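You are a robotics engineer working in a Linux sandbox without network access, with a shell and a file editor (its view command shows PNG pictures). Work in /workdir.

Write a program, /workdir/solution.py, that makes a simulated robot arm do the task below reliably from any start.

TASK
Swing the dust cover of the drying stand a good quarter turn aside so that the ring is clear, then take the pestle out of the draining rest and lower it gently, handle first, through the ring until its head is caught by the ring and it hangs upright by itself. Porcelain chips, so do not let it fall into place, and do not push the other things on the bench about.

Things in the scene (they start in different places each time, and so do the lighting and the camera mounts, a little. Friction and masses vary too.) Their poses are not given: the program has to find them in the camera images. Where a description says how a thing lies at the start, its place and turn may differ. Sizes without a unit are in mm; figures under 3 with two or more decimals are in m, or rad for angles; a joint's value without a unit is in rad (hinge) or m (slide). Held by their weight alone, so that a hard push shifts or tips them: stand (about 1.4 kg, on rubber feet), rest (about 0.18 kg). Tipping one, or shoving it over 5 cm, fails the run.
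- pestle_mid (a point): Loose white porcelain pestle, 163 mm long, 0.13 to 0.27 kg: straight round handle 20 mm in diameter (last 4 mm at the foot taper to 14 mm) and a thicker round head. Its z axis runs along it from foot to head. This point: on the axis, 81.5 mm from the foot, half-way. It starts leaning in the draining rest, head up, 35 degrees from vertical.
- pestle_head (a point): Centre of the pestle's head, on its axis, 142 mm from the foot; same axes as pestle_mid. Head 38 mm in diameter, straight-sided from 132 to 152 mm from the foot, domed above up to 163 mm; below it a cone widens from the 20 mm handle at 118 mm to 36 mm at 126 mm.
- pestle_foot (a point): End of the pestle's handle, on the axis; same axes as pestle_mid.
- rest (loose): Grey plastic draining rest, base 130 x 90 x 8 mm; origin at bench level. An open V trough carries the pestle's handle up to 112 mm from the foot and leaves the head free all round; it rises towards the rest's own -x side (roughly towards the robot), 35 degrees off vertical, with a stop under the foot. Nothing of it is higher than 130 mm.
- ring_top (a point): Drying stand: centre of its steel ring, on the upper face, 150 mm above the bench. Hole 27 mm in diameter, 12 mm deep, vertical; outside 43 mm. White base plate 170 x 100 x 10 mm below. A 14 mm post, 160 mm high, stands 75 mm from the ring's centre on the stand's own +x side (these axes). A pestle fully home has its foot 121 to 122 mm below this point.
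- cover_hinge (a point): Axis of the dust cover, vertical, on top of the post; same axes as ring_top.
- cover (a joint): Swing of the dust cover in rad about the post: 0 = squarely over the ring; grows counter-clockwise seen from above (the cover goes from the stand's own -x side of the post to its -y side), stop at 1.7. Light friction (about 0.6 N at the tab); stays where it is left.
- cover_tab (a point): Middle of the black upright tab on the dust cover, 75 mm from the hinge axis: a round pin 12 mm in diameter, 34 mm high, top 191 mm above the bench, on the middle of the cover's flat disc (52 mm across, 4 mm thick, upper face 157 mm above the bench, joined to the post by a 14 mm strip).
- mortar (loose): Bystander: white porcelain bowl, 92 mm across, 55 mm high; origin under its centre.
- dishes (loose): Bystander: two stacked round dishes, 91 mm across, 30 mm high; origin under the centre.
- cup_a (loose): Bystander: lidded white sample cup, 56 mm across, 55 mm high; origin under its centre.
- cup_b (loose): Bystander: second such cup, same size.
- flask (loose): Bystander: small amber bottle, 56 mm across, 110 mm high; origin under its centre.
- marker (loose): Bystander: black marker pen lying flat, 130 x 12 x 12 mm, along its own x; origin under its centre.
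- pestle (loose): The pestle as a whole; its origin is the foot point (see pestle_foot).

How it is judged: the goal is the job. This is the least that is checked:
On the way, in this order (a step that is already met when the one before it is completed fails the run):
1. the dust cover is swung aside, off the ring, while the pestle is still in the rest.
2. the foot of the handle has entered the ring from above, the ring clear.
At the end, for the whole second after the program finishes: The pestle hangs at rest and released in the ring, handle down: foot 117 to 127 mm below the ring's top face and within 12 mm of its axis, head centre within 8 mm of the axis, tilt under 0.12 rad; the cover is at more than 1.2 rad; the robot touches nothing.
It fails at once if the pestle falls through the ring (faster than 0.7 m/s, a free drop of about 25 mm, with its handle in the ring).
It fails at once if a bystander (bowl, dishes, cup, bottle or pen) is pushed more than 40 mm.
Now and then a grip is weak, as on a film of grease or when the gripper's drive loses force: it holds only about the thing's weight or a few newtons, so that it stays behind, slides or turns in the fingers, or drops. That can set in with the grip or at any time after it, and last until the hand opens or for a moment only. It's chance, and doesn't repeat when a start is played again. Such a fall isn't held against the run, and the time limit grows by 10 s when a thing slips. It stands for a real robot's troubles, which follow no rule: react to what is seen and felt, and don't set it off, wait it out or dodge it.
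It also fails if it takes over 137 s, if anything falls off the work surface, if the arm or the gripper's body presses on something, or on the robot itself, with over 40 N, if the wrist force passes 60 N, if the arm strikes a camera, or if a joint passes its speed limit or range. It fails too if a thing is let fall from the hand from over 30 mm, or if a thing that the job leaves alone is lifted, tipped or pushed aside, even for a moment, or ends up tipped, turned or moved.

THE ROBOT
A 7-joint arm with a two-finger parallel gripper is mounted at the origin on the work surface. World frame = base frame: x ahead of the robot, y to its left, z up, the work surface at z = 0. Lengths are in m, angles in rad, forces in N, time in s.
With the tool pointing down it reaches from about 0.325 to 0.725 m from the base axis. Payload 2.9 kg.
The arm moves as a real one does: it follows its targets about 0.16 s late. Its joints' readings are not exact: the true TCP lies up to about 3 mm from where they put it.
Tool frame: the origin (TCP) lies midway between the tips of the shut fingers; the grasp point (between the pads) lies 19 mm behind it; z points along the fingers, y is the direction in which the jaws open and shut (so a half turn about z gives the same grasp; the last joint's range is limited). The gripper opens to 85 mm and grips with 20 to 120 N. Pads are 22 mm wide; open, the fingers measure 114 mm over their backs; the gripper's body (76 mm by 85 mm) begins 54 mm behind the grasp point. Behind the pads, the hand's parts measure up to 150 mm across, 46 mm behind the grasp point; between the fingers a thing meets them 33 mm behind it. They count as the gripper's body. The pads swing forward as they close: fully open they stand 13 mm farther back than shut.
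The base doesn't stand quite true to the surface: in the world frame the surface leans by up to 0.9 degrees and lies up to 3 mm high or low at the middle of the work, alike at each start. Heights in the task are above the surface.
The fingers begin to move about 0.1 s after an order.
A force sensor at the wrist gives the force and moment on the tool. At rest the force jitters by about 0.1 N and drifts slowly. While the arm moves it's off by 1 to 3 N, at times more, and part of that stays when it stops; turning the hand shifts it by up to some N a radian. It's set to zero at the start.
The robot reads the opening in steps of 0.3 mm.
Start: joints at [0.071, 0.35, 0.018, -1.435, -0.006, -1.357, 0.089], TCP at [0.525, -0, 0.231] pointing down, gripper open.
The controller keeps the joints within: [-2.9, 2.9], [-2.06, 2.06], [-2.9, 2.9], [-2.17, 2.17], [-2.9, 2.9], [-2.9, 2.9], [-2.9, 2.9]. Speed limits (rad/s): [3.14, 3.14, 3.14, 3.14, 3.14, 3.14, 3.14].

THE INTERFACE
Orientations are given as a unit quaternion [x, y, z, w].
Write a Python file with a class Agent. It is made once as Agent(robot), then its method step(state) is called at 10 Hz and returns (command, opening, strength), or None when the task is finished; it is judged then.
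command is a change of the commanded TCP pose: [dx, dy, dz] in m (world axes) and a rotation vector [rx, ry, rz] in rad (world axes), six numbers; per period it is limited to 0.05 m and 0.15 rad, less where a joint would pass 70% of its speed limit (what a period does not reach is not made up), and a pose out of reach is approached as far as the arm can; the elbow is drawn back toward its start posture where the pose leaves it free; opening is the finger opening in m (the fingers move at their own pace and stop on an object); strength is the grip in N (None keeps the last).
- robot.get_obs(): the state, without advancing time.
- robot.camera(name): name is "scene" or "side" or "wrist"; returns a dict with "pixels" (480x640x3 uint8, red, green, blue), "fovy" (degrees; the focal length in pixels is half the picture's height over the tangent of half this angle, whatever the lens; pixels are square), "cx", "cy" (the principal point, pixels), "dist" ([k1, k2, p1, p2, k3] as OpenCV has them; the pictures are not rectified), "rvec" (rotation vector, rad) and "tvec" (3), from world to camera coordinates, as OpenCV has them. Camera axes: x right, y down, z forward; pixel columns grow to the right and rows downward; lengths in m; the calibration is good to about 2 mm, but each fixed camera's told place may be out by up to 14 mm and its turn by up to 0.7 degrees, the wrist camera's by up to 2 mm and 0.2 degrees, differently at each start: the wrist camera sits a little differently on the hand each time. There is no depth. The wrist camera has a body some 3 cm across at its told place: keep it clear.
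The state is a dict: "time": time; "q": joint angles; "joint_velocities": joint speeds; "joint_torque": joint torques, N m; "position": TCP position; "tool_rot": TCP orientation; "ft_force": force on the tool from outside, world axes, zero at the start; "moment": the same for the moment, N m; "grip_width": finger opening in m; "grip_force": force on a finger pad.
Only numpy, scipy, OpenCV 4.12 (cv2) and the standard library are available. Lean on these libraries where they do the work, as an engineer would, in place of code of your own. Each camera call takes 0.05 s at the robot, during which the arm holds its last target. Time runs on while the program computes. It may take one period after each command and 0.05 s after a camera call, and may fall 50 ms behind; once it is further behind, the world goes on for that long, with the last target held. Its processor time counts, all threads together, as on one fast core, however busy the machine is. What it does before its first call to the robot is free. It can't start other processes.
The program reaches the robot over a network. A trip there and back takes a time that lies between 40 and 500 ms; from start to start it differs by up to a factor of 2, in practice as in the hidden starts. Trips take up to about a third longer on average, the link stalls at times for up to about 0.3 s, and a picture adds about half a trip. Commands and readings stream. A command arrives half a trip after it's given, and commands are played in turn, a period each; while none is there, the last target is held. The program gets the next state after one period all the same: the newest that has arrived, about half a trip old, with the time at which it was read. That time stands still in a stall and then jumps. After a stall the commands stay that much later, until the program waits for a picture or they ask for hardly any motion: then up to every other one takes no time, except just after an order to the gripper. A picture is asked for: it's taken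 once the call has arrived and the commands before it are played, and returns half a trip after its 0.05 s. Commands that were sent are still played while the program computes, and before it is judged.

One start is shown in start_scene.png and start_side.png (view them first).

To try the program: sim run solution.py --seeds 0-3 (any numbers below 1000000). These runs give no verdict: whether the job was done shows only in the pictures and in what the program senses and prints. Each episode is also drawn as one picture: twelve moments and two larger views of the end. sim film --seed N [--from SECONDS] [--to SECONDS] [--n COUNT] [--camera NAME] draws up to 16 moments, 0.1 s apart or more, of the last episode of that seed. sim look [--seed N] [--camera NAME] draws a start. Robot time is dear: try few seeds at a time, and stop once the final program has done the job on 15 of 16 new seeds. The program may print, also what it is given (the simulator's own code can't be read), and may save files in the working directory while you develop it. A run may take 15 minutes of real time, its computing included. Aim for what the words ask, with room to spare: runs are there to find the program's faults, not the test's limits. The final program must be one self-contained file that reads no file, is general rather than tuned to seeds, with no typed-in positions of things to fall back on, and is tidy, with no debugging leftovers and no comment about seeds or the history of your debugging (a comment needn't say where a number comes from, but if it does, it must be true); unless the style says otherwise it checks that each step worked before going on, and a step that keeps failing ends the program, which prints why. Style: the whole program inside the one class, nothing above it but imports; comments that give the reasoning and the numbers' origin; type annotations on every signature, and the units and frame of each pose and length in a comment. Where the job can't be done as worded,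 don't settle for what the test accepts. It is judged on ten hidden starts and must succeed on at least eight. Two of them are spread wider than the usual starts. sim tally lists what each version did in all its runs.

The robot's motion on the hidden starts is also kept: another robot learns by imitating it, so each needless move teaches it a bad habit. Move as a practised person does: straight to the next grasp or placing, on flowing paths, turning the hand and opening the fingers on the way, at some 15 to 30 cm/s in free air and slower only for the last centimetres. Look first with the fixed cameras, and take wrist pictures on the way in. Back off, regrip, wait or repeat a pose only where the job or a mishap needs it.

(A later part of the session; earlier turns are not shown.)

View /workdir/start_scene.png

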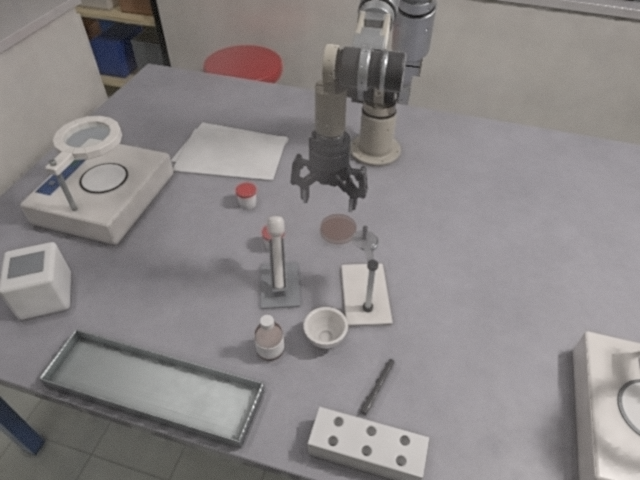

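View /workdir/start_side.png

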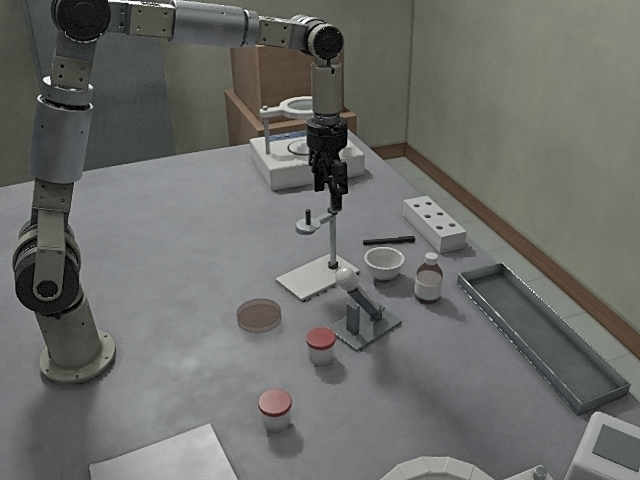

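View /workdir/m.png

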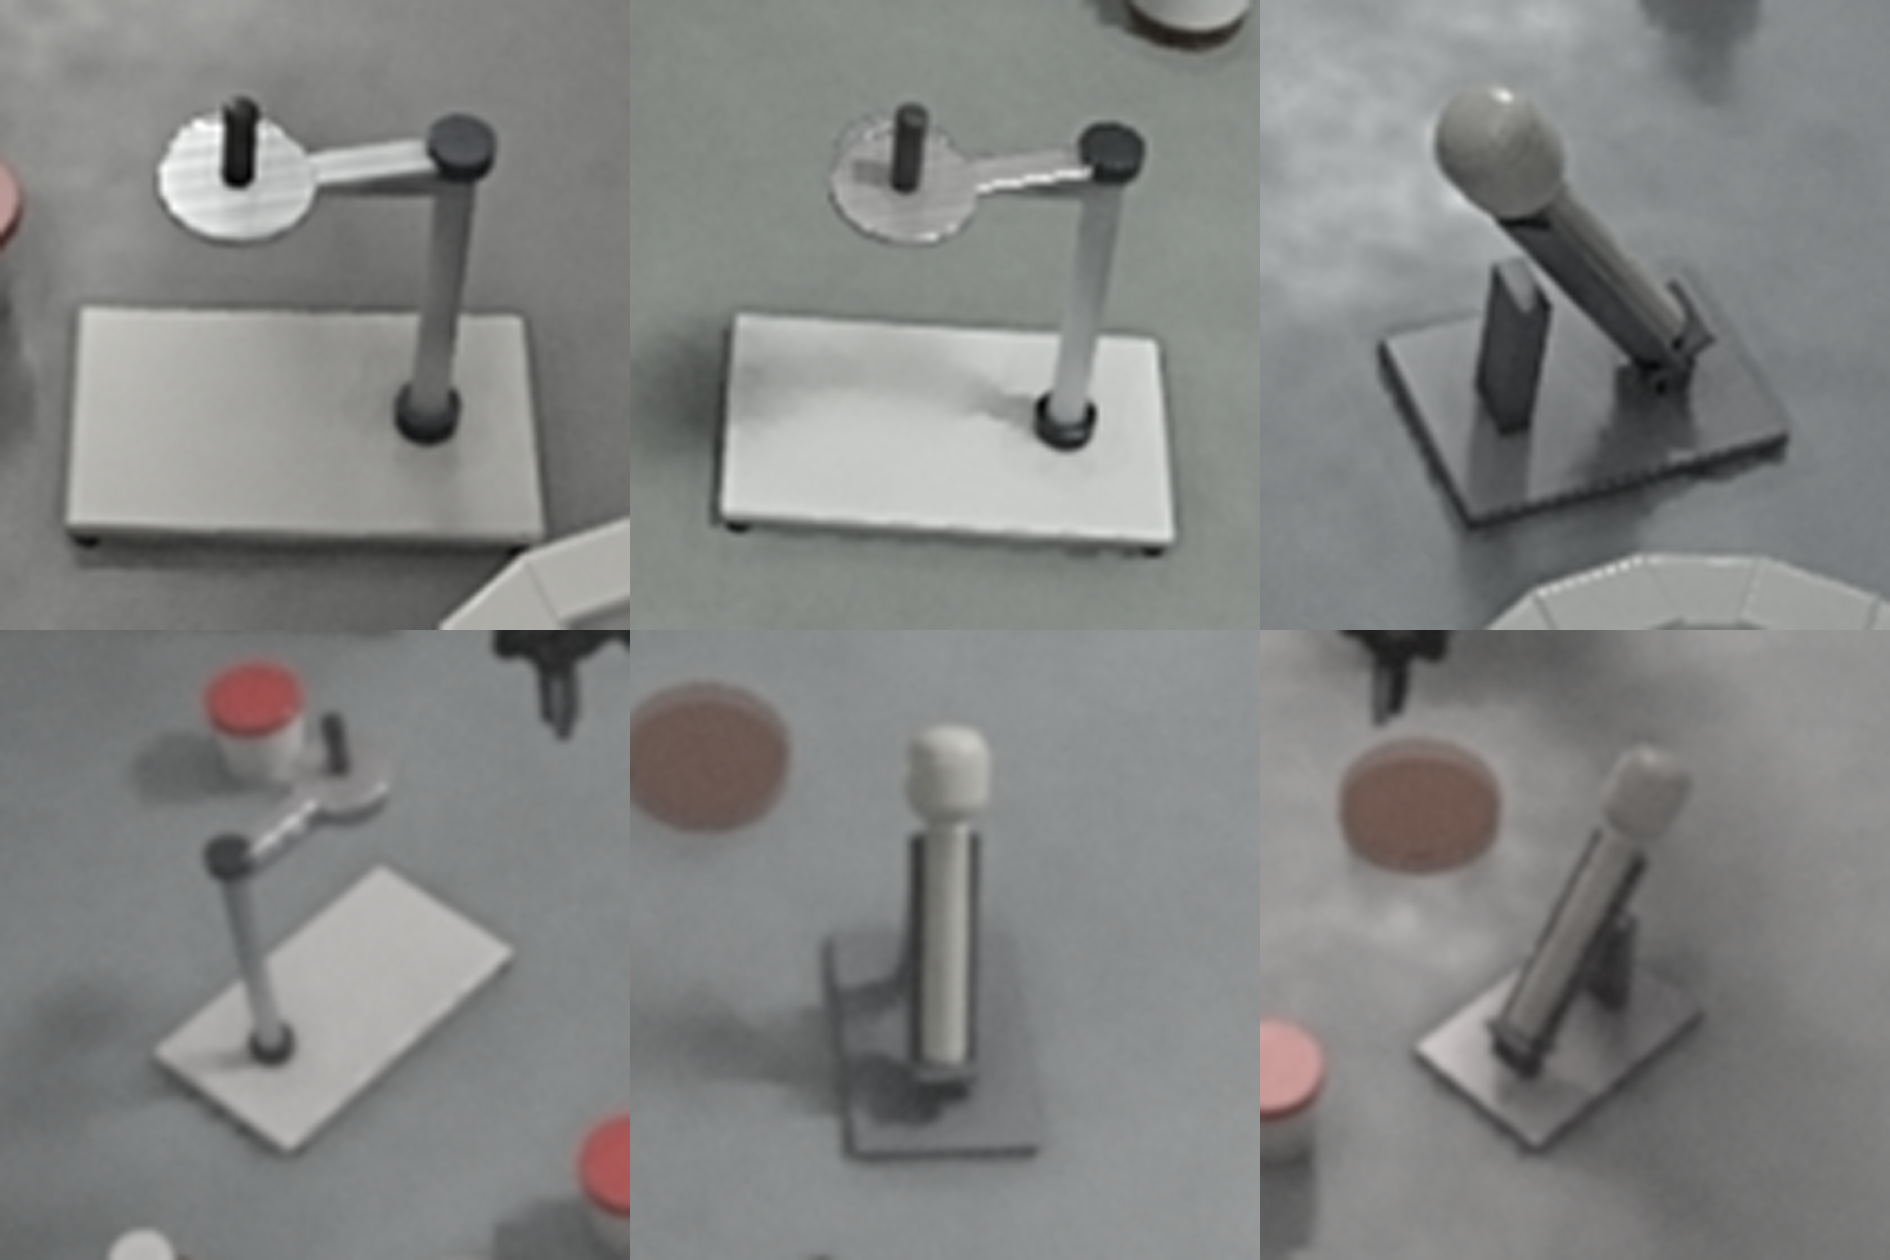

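```bash
cd /workdir; cat > ut.py <<'E'
import pickle,numpy as np,cv2
from scipy.spatial.transform import Rotation as R
np.set_printoptions(precision=4,suppress=True,linewidth=170)
def K(c):
    f=240/np.tan(np.radians(c['fovy'])/2); return np.array([[f,0,c['cx']],[0,f,c['cy']],[0,0,1]])
def ray(c,uv):
    Rm=R.from_rotvec(c['rvec']).as_matrix(); o=-Rm.T@c['tvec']
    p=cv2.undistortPoints(np.array([[uv]],float),K(c),c['dist'])[0,0]
    return o,Rm.T@np.r_[p,1]
def onz(c,uv,z):
    o,d=ray(c,uv); return o+d*(z-o[2])/d[2]
def tri(*cu):
    A=0;b=0
    for c,uv in cu:
        o,d=ray(c,uv); d/=np.linalg.norm(d); M=np.eye(3)-np.outer(d,d); A=A+M; b=b+M@o
    return np.linalg.solve(A,b)
def proj(c,P):
    return cv2.projectPoints(np.asarray(P,float).reshape(-1,3),c['rvec'],c['tvec'],K(c),c['dist'])[0][:,0]
def load(f): return pickle.load(open(f,'rb'))
E
python3 -c "
from ut import *
d=load('data/s0.pkl');w=d['wrist']
P=[onz(w,u,.012) for u in [(553,99),(447,270),(538,313)]];print(P,np.linalg.norm(P[0]-P[1]),np.linalg.norm(P[2]-P[1]))
print(onz(w,(577,170),.018))
print(tri((w,(47,243)),(d['scene'],(398,251))),tri((w,(92,105)),(d['scene'],(397,312))))
print(onz(w,(47,243),.14),onz(w,(92,105),.025))
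print([onz(w,u,.008) for u in [(40,77),(148,46),(200,198),(104,226)]])
"
```

```text
[array([ 0.6111, -0.1648,  0.012 ]), array([ 0.465 , -0.0934,  0.012 ]), array([ 0.4235, -0.181 ,  0.012 ])] 0.1625805622088214 0.09694097309779263
[ 0.5553 -0.1903  0.018 ]
[0.526  0.1711 0.1581] [0.6003 0.1919 0.0524]
[0.5251 0.1779 0.14  ] [0.6042 0.2002 0.025 ]
[array([0.6256, 0.2469, 0.008 ]), array([0.6494, 0.1585, 0.008 ]), array([0.5288, 0.1263, 0.008 ]), array([0.5032, 0.2127, 0.008 ])]
```

```bash
cd /workdir; cat > probe2.py <<'E'
import numpy as np, pickle
from scipy.spatial.transform import Rotation as R
def tool(yaw,tilt=0): return R.from_euler('z',yaw)*R.from_euler('y',-tilt)*R.from_euler('x',np.pi)
class Agent:
    def __init__(s, robot):
        s.r=robot; s.g=s.run(); s.log=[]; s.pics=[]; s.op=.085
    def step(s, st):
        s.st=st
        c=next(s.g,None)
        if c is None:
            pickle.dump((s.log,s.pics),open('/workdir/data/p2.pkl','wb')); return None
        s.log.append((st,s.p.copy(),s.R.as_quat(),s.op))
        return c,s.op,20
    def go(s,p,Rg,v=.2):
        p0=s.p.copy();R0=s.R;rv=(Rg*R0.inv()).as_rotvec();p=np.array(p)
        n=int(np.ceil(max(np.linalg.norm(p-p0)/v,np.linalg.norm(rv)/.7,.3)*15))
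        for i in range(1,n+1):
            u=i/n;u=u*u*(3-2*u)
            yield s.to(p0+(p-p0)*u,R.from_rotvec(rv*u)*R0)
    def to(s,p,Rn):
        c=np.r_[p-s.p,(Rn*s.R.inv()).as_rotvec()];s.p=p;s.R=Rn;return c
    def wait(s,n):
        for i in range(n): yield np.zeros(6)
    def pic(s,n='wrist'):
        c=s.r.camera(n); s.pics.append((c,s.r.get_obs(),s.p.copy(),s.R.as_quat()))
    def run(s):
        s.p=s.st['position'].copy();s.R=R.from_quat(s.st['tool_rot'])
        y=np.radians(-26)
        s.op=.04
        yield from s.go([.486,-.162,.26],tool(y)); s.pic(); yield from s.wait(6); s.pic()
        yield from s.go([.486,-.162,.21],tool(y)); yield from s.wait(4); s.pic()
        yield from s.go([.486,-.162,.24],tool(y+.8)); yield from s.wait(4); s.pic()
        s.op=.085
        y=np.radians(15);t=np.radians(35);a=np.array([-np.sin(t)*np.cos(y),-np.sin(t)*np.sin(y),np.cos(t)]);h=np.array([.525,.175,.14])
        yield from s.go(h+a*.11,tool(y,t)); yield from s.wait(4); s.pic()
        yield from s.go(h+a*.05,tool(y,t)); yield from s.wait(4); s.pic()
        yield from s.wait(3)
E
python3 -m py_compile probe2.py && sim run probe2.py --seeds 0; python3 -c "
from ut import *
log,pics=load('data/p2.pkl')
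for st,p,q,op in log[:60]: print('%.2f'%st['time'],p,st['position'],st['ft_force'],'%.4f'%st['grip_width'])
for c,st,p,q in pics:
    Rm=R.from_rotvec(c['rvec']).as_matrix(); o=-Rm.T@c['tvec'];Rt=R.from_quat(st['tool_rot'])
    print(st['time'],p-st['position'],(R.from_quat(q)*Rt.inv()).as_rotvec(),Rt.inv().apply(o-st['position']),st['q'],st['ft_force'])
im=[c[0]['pixels'][...,::-1] for c in pics]
cv2.imwrite('m.png',np.vstack([np.hstack(im[:3]),np.hstack(im[3:])]))"
```

View /workdir/m.png

```text
seed 0: ran (13.22 s)
  peaks (forces smoothed over 0.04 s; joint_speed as a share of its limit): {'wrist_N': 1.41, 'joint_speed': 0.22}
seed 0 drawn, picture: /workdir/pics/film_35_0.png
1 run
0.00 [0.5225 0.0015 0.2291] [0.5231 0.0043 0.2286] [0. 0. 0.] 0.0855
0.00 [ 0.5207 -0.0063  0.2306] [0.5231 0.0043 0.2286] [0. 0. 0.] 0.0855
0.08 [ 0.5181 -0.0182  0.2328] [0.5231 0.0042 0.2286] [ 0.0153 -0.4583  0.1287] 0.0855
0.17 [ 0.5147 -0.0333  0.2357] [0.5231 0.0041 0.2286] [-0.0061 -0.4363  0.0703] 0.0855
0.27 [ 0.5108 -0.0506  0.2389] [0.5231 0.0041 0.2288] [-0.0699 -0.0973 -0.0815] 0.0820
0.37 [ 0.5067 -0.0693  0.2425] [0.5228 0.0001 0.2296] [-0.3372  0.8367  0.1794] 0.0686
0.47 [ 0.5024 -0.0884  0.2461] [ 0.5214 -0.0093  0.2315] [-0.1563  0.0251 -0.3461] 0.0541
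0.58 [ 0.4982 -0.1071  0.2496] [ 0.5193 -0.0226  0.2346] [-1.0111  0.3555 -0.7466] 0.0401
0.66 [ 0.4944 -0.1245  0.2529] [ 0.5175 -0.0327  0.2368] [-0.2333  0.4818  0.0379] 0.0401
0.78 [ 0.491  -0.1395  0.2557] [ 0.5136 -0.0517  0.2407] [-0.9457  0.1973  0.4955] 0.0401
0.88 [ 0.4884 -0.1514  0.258 ] [ 0.5094 -0.0712  0.2445] [-0.5876 -0.5878 -0.467 ] 0.0401
0.96 [ 0.4866 -0.1592  0.2595] [ 0.5064 -0.0852  0.2472] [-0.5983 -0.6869 -0.3406] 0.0401
1.06 [ 0.486 -0.162  0.26 ] [ 0.5023 -0.1037  0.2508] [-0.0923  0.2471 -0.0837] 0.0401
1.17 [ 0.486 -0.162  0.26 ] [ 0.498  -0.1225  0.2547] [ 0.3002 -0.4661 -0.4694] 0.0401
1.73 [ 0.486 -0.162  0.26 ] [ 0.4878 -0.1652  0.2633] [ 0.264  -0.1563 -0.2787] 0.0401
1.84 [ 0.486 -0.162  0.26 ] [ 0.4887 -0.163   0.263 ] [ 0.7282  1.0998 -0.1975] 0.0401
1.94 [ 0.486 -0.162  0.26 ] [ 0.4882 -0.1646  0.2629] [ 0.3487 -0.3198 -0.3853] 0.0401
2.04 [ 0.486 -0.162  0.26 ] [ 0.488  -0.1652  0.2628] [ 0.3986  0.0095 -0.3345] 0.0401
2.12 [ 0.486 -0.162  0.26 ] [ 0.488  -0.1656  0.2627] [ 0.0465 -0.1781 -0.2431] 0.0401
2.23 [ 0.486  -0.162   0.2548] [ 0.4884 -0.1654  0.2625] [-0.026  -0.037  -0.2687] 0.0401
2.77 [ 0.486  -0.162   0.2424] [ 0.4884 -0.1663  0.2623] [ 0.2065 -0.2278 -0.553 ] 0.0401
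2.87 [ 0.486  -0.162   0.2276] [ 0.4881 -0.1663  0.2625] [ 0.0345 -0.3364 -0.2511] 0.0401
2.98 [ 0.486  -0.162   0.2152] [ 0.4879 -0.1662  0.2627] [ 0.2209 -0.3113 -0.1984] 0.0401
3.08 [ 0.486 -0.162  0.21 ] [ 0.4879 -0.1663  0.2614] [0.5028 0.0199 0.1372] 0.0401
3.18 [ 0.486 -0.162  0.21 ] [ 0.488  -0.1663  0.2562] [ 0.1345 -0.5653 -0.0167] 0.0401
3.27 [ 0.486 -0.162  0.21 ] [ 0.4879 -0.1663  0.2483] [ 0.1174 -0.2167  1.0725] 0.0401
3.38 [ 0.486 -0.162  0.21 ] [ 0.4878 -0.1663  0.2347] [ 0.01   -0.3428 -0.5963] 0.0401
3.48 [ 0.486 -0.162  0.21 ] [ 0.4877 -0.1663  0.2245] [ 0.0069 -0.0048 -0.5819] 0.0401
3.58 [ 0.486  -0.162   0.2103] [ 0.4877 -0.1662  0.2176] [ 0.065  -0.3358 -0.6084] 0.0401
4.12 [ 0.486 -0.162  0.211] [ 0.4879 -0.1663  0.2128] [ 0.0679 -0.2887 -0.132 ] 0.0401
4.21 [ 0.486  -0.162   0.2122] [ 0.4879 -0.1663  0.2128] [ 0.0279 -0.2115 -0.1431] 0.0401
4.30 [ 0.486  -0.162   0.2138] [ 0.4879 -0.1663  0.2127] [ 0.0594 -0.1632 -0.0783] 0.0401
4.38 [ 0.486  -0.162   0.2157] [ 0.4879 -0.1663  0.2127] [-0.0286 -0.2145 -0.1809] 0.0401
4.52 [ 0.486  -0.162   0.2178] [ 0.4882 -0.1663  0.2126] [ 0.073  -0.2475 -0.167 ] 0.0401
4.62 [ 0.486  -0.162   0.2201] [ 0.4885 -0.1664  0.2124] [-0.1033 -0.3634 -0.0792] 0.0401
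4.71 [ 0.486  -0.162   0.2225] [ 0.4884 -0.1664  0.2123] [-0.2321 -0.3557  0.1755] 0.0401
4.82 [ 0.486 -0.162  0.225] [ 0.4879 -0.1663  0.2126] [ 0.179  -0.3234 -0.2989] 0.0401
4.92 [ 0.486  -0.162   0.2275] [ 0.4873 -0.1662  0.2137] [ 0.335  -0.1225 -0.0118] 0.0401
5.01 [ 0.486  -0.162   0.2299] [ 0.4867 -0.166   0.215 ] [ 0.3342 -0.4672 -0.2133] 0.0401
5.12 [ 0.486  -0.162   0.2322] [ 0.4859 -0.1658  0.2166] [-0.4655 -0.208  -0.3355] 0.0401
5.20 [ 0.486  -0.162   0.2343] [ 0.4855 -0.1656  0.2181] [-0.0462 -0.8085 -0.5229] 0.0401
5.31 [ 0.486  -0.162   0.2362] [ 0.4855 -0.1657  0.2207] [ 0.3699 -0.5187 -0.7579] 0.0401
5.41 [ 0.486  -0.162   0.2378] [ 0.4855 -0.1657  0.223 ] [-0.3213  0.2522 -0.5932] 0.0401
5.52 [ 0.486 -0.162  0.239] [ 0.4856 -0.1657  0.2256] [-0.4399 -0.6552  0.3548] 0.0401
5.62 [ 0.486  -0.162   0.2397] [ 0.4856 -0.1657  0.2279] [-0.462   0.1483  0.0525] 0.0401
5.71 [ 0.486 -0.162  0.24 ] [ 0.4856 -0.1657  0.2298] [ 0.2318 -0.7683  0.1657] 0.0401
5.81 [ 0.486 -0.162  0.24 ] [ 0.4857 -0.1658  0.2318] [ 0.0265  0.009  -0.0384] 0.0401
5.92 [ 0.486 -0.162  0.24 ] [ 0.4857 -0.1658  0.2336] [ 0.112  -0.4906  0.1615] 0.0401
6.01 [ 0.486 -0.162  0.24 ] [ 0.4857 -0.1657  0.2348] [-0.116   0.2283  0.0707] 0.0401
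6.12 [ 0.486 -0.162  0.24 ] [ 0.4862 -0.1659  0.237 ] [-0.3347  0.11   -0.3052] 0.0401
6.21 [ 0.4859 -0.1605  0.24  ] [ 0.4868 -0.1661  0.2392] [-0.2848 -0.3611  0.0282] 0.0401
6.78 [ 0.4856 -0.1562  0.2398] [ 0.4877 -0.167   0.2427] [-0.2458 -0.0838 -0.0843] 0.0401
6.86 [ 0.4851 -0.1493  0.2396] [ 0.4878 -0.167   0.2428] [-0.3752 -0.     -0.1041] 0.0401
6.97 [ 0.4845 -0.14    0.2393] [ 0.4878 -0.1669  0.2428] [-0.2847  0.0606 -0.1076] 0.0401
7.05 [ 0.4837 -0.1287  0.239 ] [ 0.4878 -0.1664  0.243 ] [-0.2879 -0.2897 -0.1163] 0.0425
7.17 [ 0.4828 -0.1155  0.2386] [ 0.4888 -0.1642  0.2449] [-0.1095 -0.1528  0.5858] 0.0606
7.25 [ 0.4818 -0.1007  0.2381] [ 0.4889 -0.161   0.2448] [-0.1538 -0.2078 -0.6177] 0.0713
7.37 [ 0.4807 -0.0845  0.2376] [ 0.4879 -0.1537  0.2436] [ 0.0356 -0.3101  0.1441] 0.0846
7.47 [ 0.4795 -0.0672  0.2371] [ 0.4869 -0.1449  0.2429] [-0.1935  0.0053 -0.2237] 0.0849
7.58 [ 0.4783 -0.0491  0.2365] [ 0.4857 -0.1336  0.2423] [ 0.177  -0.1169 -0.6435] 0.0849
1.6417 [-0.0011  0.0046 -0.0036] [0.0038 0.0052 0.0066] [ 0.0655 -0.0289 -0.1428] [-0.1639  0.3315 -0.1071 -1.3825  0.0328 -1.4234  0.1906] [ 0.3269 -0.3751  0.1945]
2.6667 [-0.0029  0.0044 -0.0021] [0.0027 0.0031 0.0071] [ 0.0677 -0.0214 -0.1425] [-0.1808  0.3327 -0.083  -1.3831  0.0255 -1.4232  0.198 ] [ 0.1952 -0.1844 -0.404 ]
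3.9833 [-0.0019  0.0043 -0.0029] [0.0035 0.0046 0.0068] [ 0.0676 -0.0213 -0.1427] [-0.1935  0.3498 -0.0644 -1.4889  0.0205 -1.2983  0.2012] [ 0.0161 -0.2622 -0.088 ]
6.675 [-0.0017  0.005  -0.0026] [0.0009 0.0048 0.0061] [ 0.0678 -0.0215 -0.1418] [-0.2883  0.3116  0.0583 -1.4552 -0.018  -1.3704 -0.5694] [-0.2425 -0.0332  0.0279]
10.0333 [-0.0013  0.0046 -0.0023] [-0.0049  0.0034  0.0078] [ 0.0683 -0.0211 -0.1435] [ 0.3387 -0.1222  0.1428 -2.1584 -0.231  -0.5129  0.4001] [-0.252  -0.2315  0.0079]
11.3833 [-0.0005  0.005  -0.0012] [-0.0025  0.0018  0.0064] [ 0.0684 -0.0213 -0.1428] [ 0.4481  0.045   0.0172 -2.1582 -0.3492 -0.3551  0.5022] [-0.548  -0.2821 -0.1557]
```

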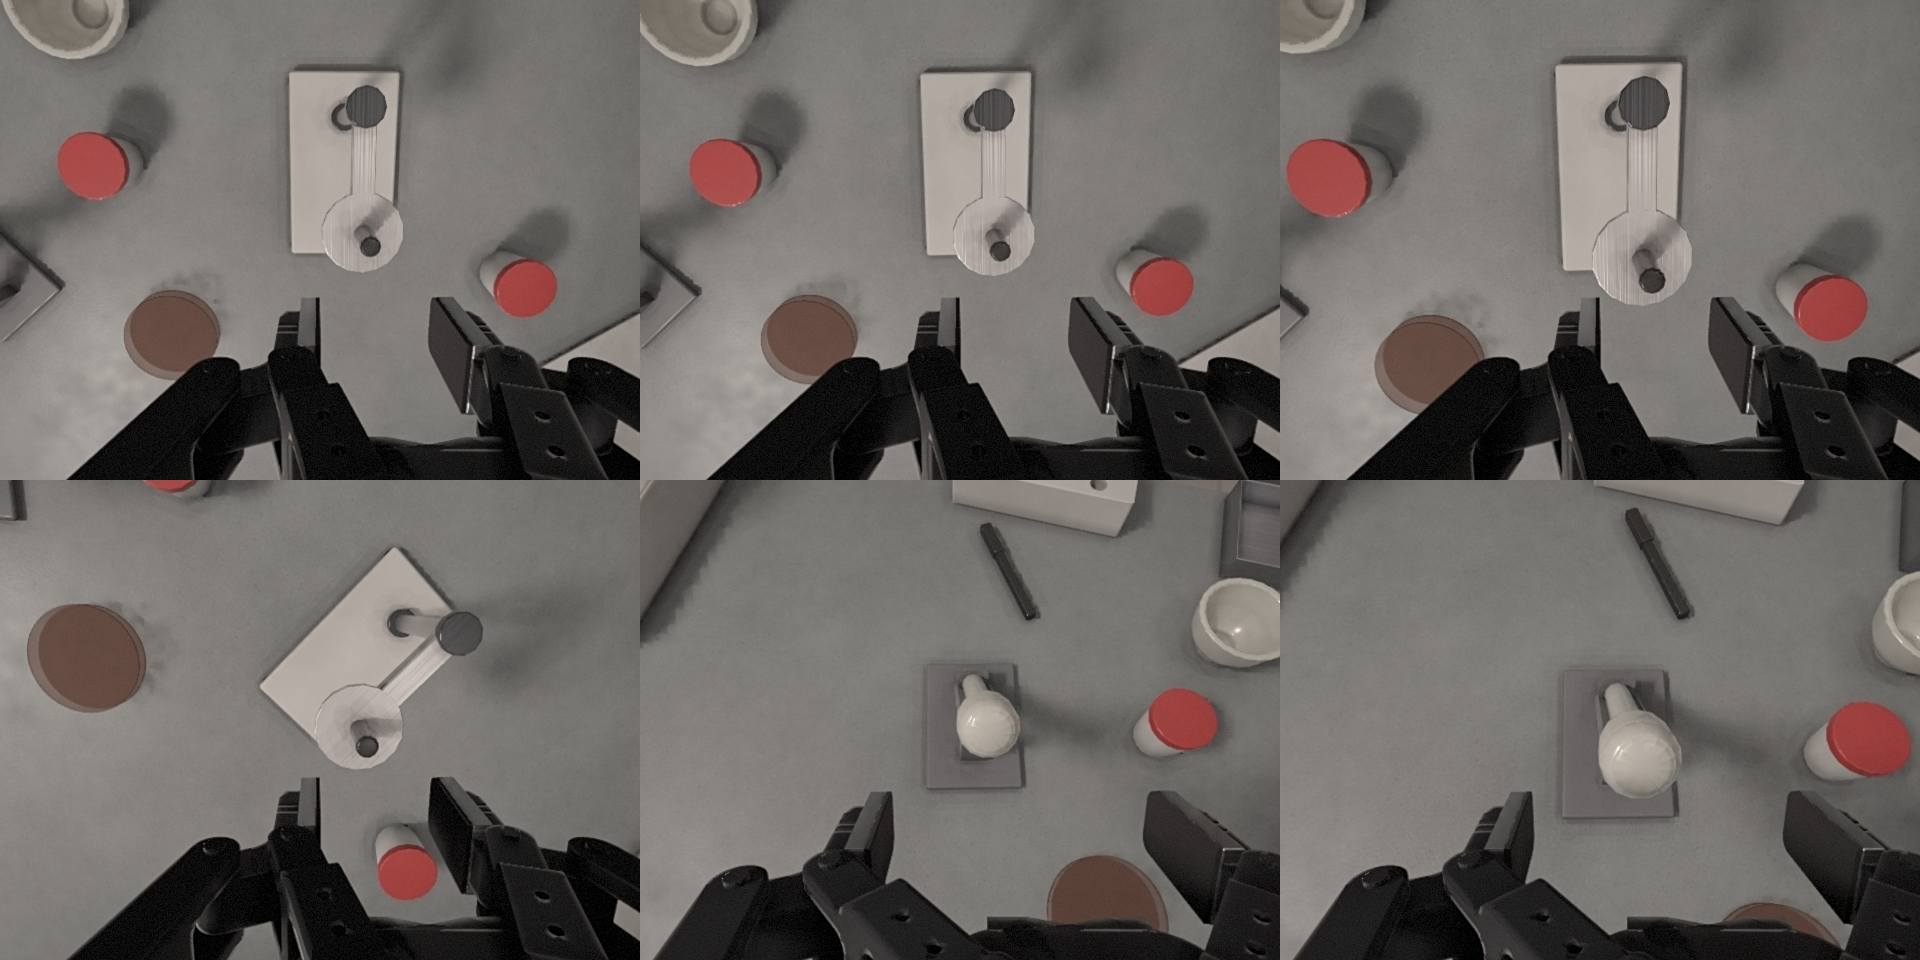

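```bash
cd /workdir; cat > fk.py <<'E'
from ut import *
from scipy.optimize import least_squares
log,pics=load('data/p2.pkl')
Q=np.array([l[0]['q'] for l in log]);P=np.array([l[0]['position'] for l in log]);RR=R.from_quat([l[0]['tool_rot'] for l in log])
import itertools
def rot(q,sg):
    r=R.identity(len(q));out=[]
    for i,a in enumerate('zyzyzyz'):
        r=r*R.from_euler(a,(sg[i]*q[:,i])[:,None]);out.append(r)
    return out
best=[]
for sg in itertools.product([1,-1],repeat=7):
    e=rot(Q,sg)[-1].inv()*RR
    best.append(((e*e.mean().inv()).magnitude().max(),sg,e.mean().as_rotvec()))
best.sort(key=lambda b:b[0]);print(best[:2])
sg=best[0][1];o=rot(Q,sg)
A=np.concatenate([np.tile(np.eye(3),(len(Q),1,1))]+[r.as_matrix() for r in o],2).reshape(-1,24)
x=np.linalg.lstsq(A,P.ravel(),rcond=1e-5)[0];print(x.reshape(8,3),np.abs(A@x-P.ravel()).max())
E
python3 fk.py
```

```text
[(np.float64(6.259311324928469e-16), (1, 1, 1, -1, 1, -1, 1), array([0.    , 0.    , 3.1416])), (np.float64(0.34066269887259526), (1, 1, -1, -1, 1, -1, 1), array([-0.0114,  0.0335,  3.1   ]))]
[[-0.     -0.      0.1139]
 [ 0.      0.0328  0.1139]
 [ 0.      0.0328  0.2119]
 [-0.     -0.0285  0.2119]
 [-0.     -0.0285  0.1927]
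 [ 0.     -0.0263  0.1927]
 [ 0.     -0.0263  0.1564]
 [-0.      0.      0.1564]] 7.771561172376096e-16
```

```bash
cd /workdir; python3 -c "
from ut import *
log,pics=load('data/p2.pkl')
def crop(i,cx,cy,w=150):
    im=pics[i][0]['pixels'][...,::-1]
    return cv2.resize(im[cy-w:cy+w,cx-w:cx+w],(900,900),interpolation=cv2.INTER_CUBIC)
cv2.imwrite('m.png',np.vstack([np.hstack([crop(2,350,180),crop(3,370,180)]),np.hstack([crop(5,345,260,100),crop(2,370,330)])]))
c=[p[0] for p in pics]
print('tab top',tri((c[1],(360,251)),(c[2],(372,280)),(c[3],(367,266))))
print('cap',tri((c[1],(354,109)),(c[2],(365,103)),(c[3],(461,153))))
print('head',tri((c[4],(348,246)),(c[5],(359,278))))
"
```

View /workdir/m.png

```text
tab top [ 0.4901 -0.1705  0.1857]
cap [ 0.5578 -0.2018  0.1559]
head [0.52   0.1702 0.1513]
```

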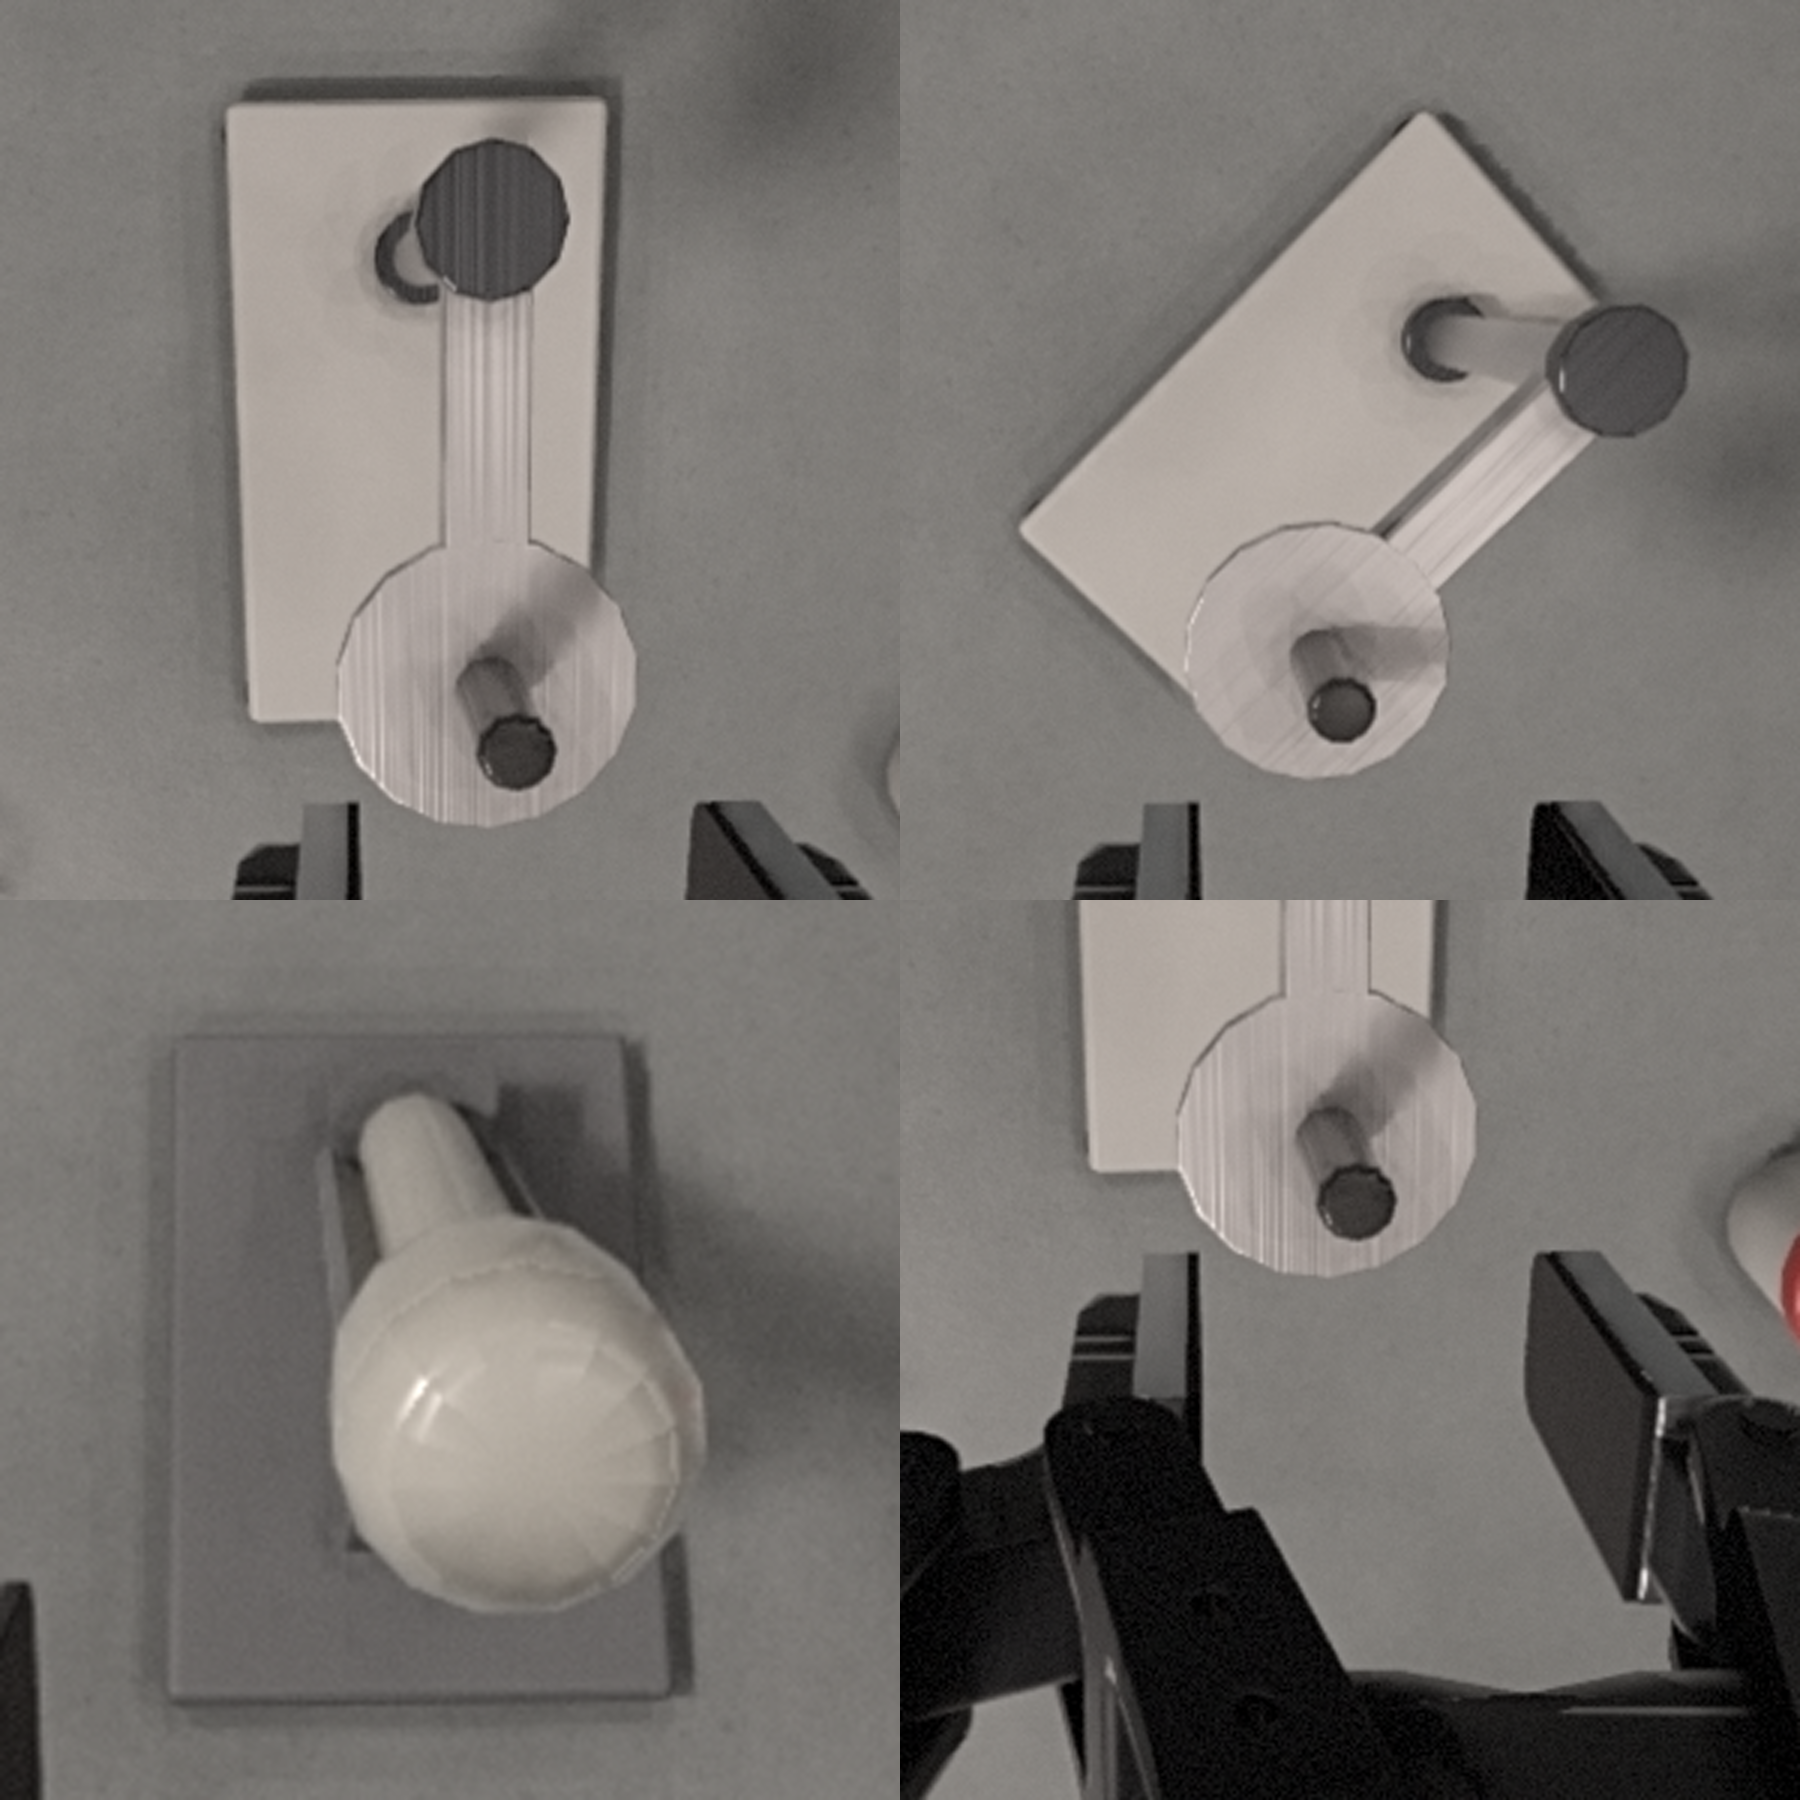

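```bash
cd /workdir; cat > vis.py <<'E'
from ut import *
import time
def view(c):
    k=K(c);im=cv2.undistort(c['pixels'],k,np.asarray(c['dist']))
    Rm=R.from_rotvec(c['rvec']).as_matrix()
    g=cv2.GaussianBlur(im.astype(np.float32),(0,0),.8)
    return dict(K=k,M=k@np.c_[Rm,c['tvec']],eye=-Rm.T@c['tvec'],im=im,f=g,g=g.mean(2))
def pj(M,P):
    h=P@M[:,:3].T+M[:,3];return h[...,:2]/h[...,2:]
def lathe(prof,x=0,y=0,n=32):
    a=np.linspace(0,2*np.pi,n,endpoint=False)
    return np.concatenate([np.c_[x+r*np.cos(a),y+r*np.sin(a),np.full(n,z)] for r,z in prof])*1e-3
def box(xs,ys,zs): return np.array([(x,y,z) for x in xs for y in ys for z in zs])*1e-3
def place(x,P,swing):
    P=P.copy()
    if swing.any():
        c,s=np.cos(x[6]),np.sin(x[6]);d=P[swing,:2]-[.075,0];P[swing,:2]=d@np.array([[c,s],[-s,c]])+[.075,0]
    return P@R.from_euler('ZYX',x[3:6]).as_matrix().T+x[:3]
def outline(parts,x,M,gap=4):
    out=[];hulls=[]
    for k,(V,pol,w,sw) in enumerate(parts):
        uv=pj(M,place(x,V,np.full(len(V),sw)))
        i=cv2.convexHull(uv.astype(np.float32),returnPoints=False)[:,0];i=np.r_[i,i[0]]
        e=np.diff(uv[i],axis=0);L=np.hypot(*e.T)+1e-9;s=np.r_[0,np.cumsum(L)]
        n=np.c_[e[:,1],-e[:,0]]/L[:,None]
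        t=np.arange(gap/2,s[-1],gap);j=np.searchsorted(s,t)-1;u=((t-s[j])/L[j])[:,None]
        P=V[i[j]]*(1-u)+V[i[j+1]]*u
        p=pj(M,place(x,P,np.full(len(P),sw)));keep=np.full(len(P),w>0)
        for hn,hd in hulls: keep&=(p@hn.T-hd).max(1)>1.5
        hulls.append((n,(n*uv[i[:-1]]).sum(1)))
        out.append(np.c_[P,p,n[j],np.tile([pol,w,sw,k],(len(P),1))][keep])
    return np.concatenate(out)
def edges(v,o,reach):
    t=np.arange(-reach-1,reach+1.01,.5);q=(o[:,None,3:5]+t[None,:,None]*o[:,None,5:7]).astype(np.float32)
    pr=cv2.remap(v['g'],q[...,0],q[...,1],cv2.INTER_LINEAR,borderMode=cv2.BORDER_REPLICATE)
    d=(pr[:,:-2]-pr[:,2:]);t=t[1:-1]
    d=np.where(o[:,7:8]==0,np.abs(d),d*o[:,7:8])
    pk=(d[:,1:-1]>=d[:,:-2])&(d[:,1:-1]>d[:,2:])
    sc=np.where(pk,np.sqrt(np.maximum(d[:,1:-1],0))*np.exp(-.5*(t[1:-1]/reach)**2),0)
    j=sc.argmax(1)+1;r=np.arange(len(o));a,b,c=d[r,j-1],d[r,j],d[r,j+1]
    off=t[j]+.25*(a-c)/np.minimum(a-2*b+c,-1e-6)
    ins=(o[:,3]>3)&(o[:,3]<636)&(o[:,4]>3)&(o[:,4]<476)
    st=np.where((sc.max(1)>0)&ins,np.maximum(b,0),0)
    return np.where(st>0,off,0),st/(st+3)
def fit(parts,x,sig,views,reaches=(8,5,3,2,2),gap=4):
    x0=np.array(x,float);x=x0.copy();sig=np.array(sig)
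    for reach in reaches:
        Js=[];rs=[];ws=[];os_=[]
        for v in views:
            o=outline(parts,x,v['M'],gap);off,w=edges(v,o,reach);sw=o[:,9]>0
            J=np.stack([((pj(v['M'],place(x+d,o[:,:3],sw))-o[:,3:5])*o[:,5:7]).sum(1)/1e-5 for d in np.eye(7)*1e-5],1)
            Js.append(J);rs.append(off);ws.append(w*o[:,8]);os_.append(o)
        J=np.concatenate(Js);r=np.concatenate(rs);w=np.concatenate(ws);dx=np.zeros(7)
        for it in range(6):
            e=r-J@dx;ww=w/(1+(e/(reach/4))**2)
            dx=np.linalg.solve(J.T@(J*ww[:,None])+np.diag(sig**-2.),J.T@(ww*r)+(x0-x)/sig**2)
        x=x+dx
    return x,np.concatenate(os_),r-J@dx,w
def draw(v,parts,x,z=3,pad=25,size=None):
    o=outline(parts,x,v['M'],3);lo=np.maximum(o[:,3:5].min(0)-pad,0).astype(int);hi=np.minimum(o[:,3:5].max(0)+pad,[640,480]).astype(int)
    if size: z=size/max(hi-lo)
    im=cv2.resize(v['im'][lo[1]:hi[1],lo[0]:hi[0],::-1],None,fx=z,fy=z,interpolation=cv2.INTER_CUBIC)
    for p in o[:,3:5]: cv2.circle(im,tuple(np.round((p-lo+.5)*z-.5).astype(int).tolist()),1,(0,255,0),-1)
    if size:
        c=np.zeros((size,size,3),np.uint8);im=im[:size,:size];c[:im.shape[0],:im.shape[1]]=im;im=c
    return im
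def mosaic(ims,n,f='m.png'):
    ims=list(ims)
    while len(ims)%n: ims.append(np.zeros_like(ims[0]))
    cv2.imwrite(f,np.vstack([np.hstack(ims[i:i+n]) for i in range(0,len(ims),n)]))
E
cat > t1.py <<'E'
from vis import *
log,pics=load('data/p2.pkl');V=[view(p[0]) for p in pics]
stand=[(lathe([(5.9,7),(5.9,41)]),-1,1,1),(lathe([(11.8,2),(11.8,12)],75),-1,1,0),(lathe([(25.8,3),(25.8,7)]),0,1,1),(box((20,70),(-7,7),(3,7)),0,.5,1),
(lathe([(7,-130),(7,5)],75),0,.3,0),(lathe([(11,-140),(11,-132)],75),-1,1,0),(box((-55,115),(-50,50),(-140,)),1,1,0)]
x=[.490,-.169,.145,-.45,0,0,0];sig=[.02,.02,.02,.2,.02,.02,.2]
x,o,e,w=fit(stand,x,sig,V[1:4],(14,10,8,5,3,2,2));print(x)
for k in range(len(stand)):m=(o[:,10]==k)&(w>.1);print(k,m.sum(),e[m].mean(),e[m].std())
for v in V[:4]:print(fit(stand,x,sig,[v])[0])
head=[(10,-24),(18,-16),(19,-10),(19,10),(16,16),(9,20),(0,21)]
pes=[(lathe(head),0,1,0),(lathe([(7,-142),(10,-138),(10,-24)]),1,1,0)]
xp=[.523,.172,.142,.26,-.61,0,0]
xp,o,e,w=fit(pes,xp,[.02,.02,.02,.2,.02,.001,.2],V[4:6],(14,10,8,5,3,2,2));print(xp)
for k in range(2):m=(o[:,10]==k)&(w>.1);print(k,m.sum(),e[m].mean(),e[m].std())
rest=[(box((-65,65),(-45,45),(8,)),0,1,0)]
xr,o,e,w=fit(rest,[.577,.186,0,.26,0,0,0],[.02,.02,.02,.2,.02,.02,.2],V[4:6],(14,10,8,5,3,2,2));print(xr,R.from_euler('z',-xr[3]).apply(xp[:3]-xr[:3]))
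mosaic([draw(v,stand,x,size=640) for v in V[1:4]]+[draw(V[4],pes,xp,size=640),draw(V[5],pes,xp,size=640),draw(V[5],rest,xr,size=640)],3)
E
python3 t1.py
```

View /workdir/m.png

```text
[ 0.4896 -0.1694  0.1431 -0.443   0.0105  0.0227  0.0045]
0 73 -0.4101195568278624 0.8817047725421497
1 105 -0.54307540781845 0.7885168112067168
2 209 -0.13236600963711662 0.726678580357109
3 90 0.14775364387490905 0.9428894581649665
4 39 -0.358256228423355 0.6716719038233439
5 36 0.5669488070874353 0.9080832059875966
6 332 -0.3752358734569482 0.47309976935827924
[ 0.4898 -0.1686  0.1421 -0.4425  0.0085  0.0212  0.0077]
[ 0.4898 -0.1685  0.1418 -0.4441  0.0084  0.0209  0.0097]
[ 0.4896 -0.1691  0.1426 -0.4426  0.009   0.0208  0.0079]
[ 0.4895 -0.1698  0.1421 -0.4442  0.0109  0.0235  0.0062]
[ 0.5248  0.1708  0.1431  0.2983 -0.6129 -0.      0.    ]
0 120 -0.10416023113922424 0.8222092368475752
1 36 -0.10248222180998133 0.6512289073383131
[ 0.5741  0.1863 -0.0021  0.266   0.0403  0.0055  0.    ] [-0.0516 -0.002   0.1452]
```

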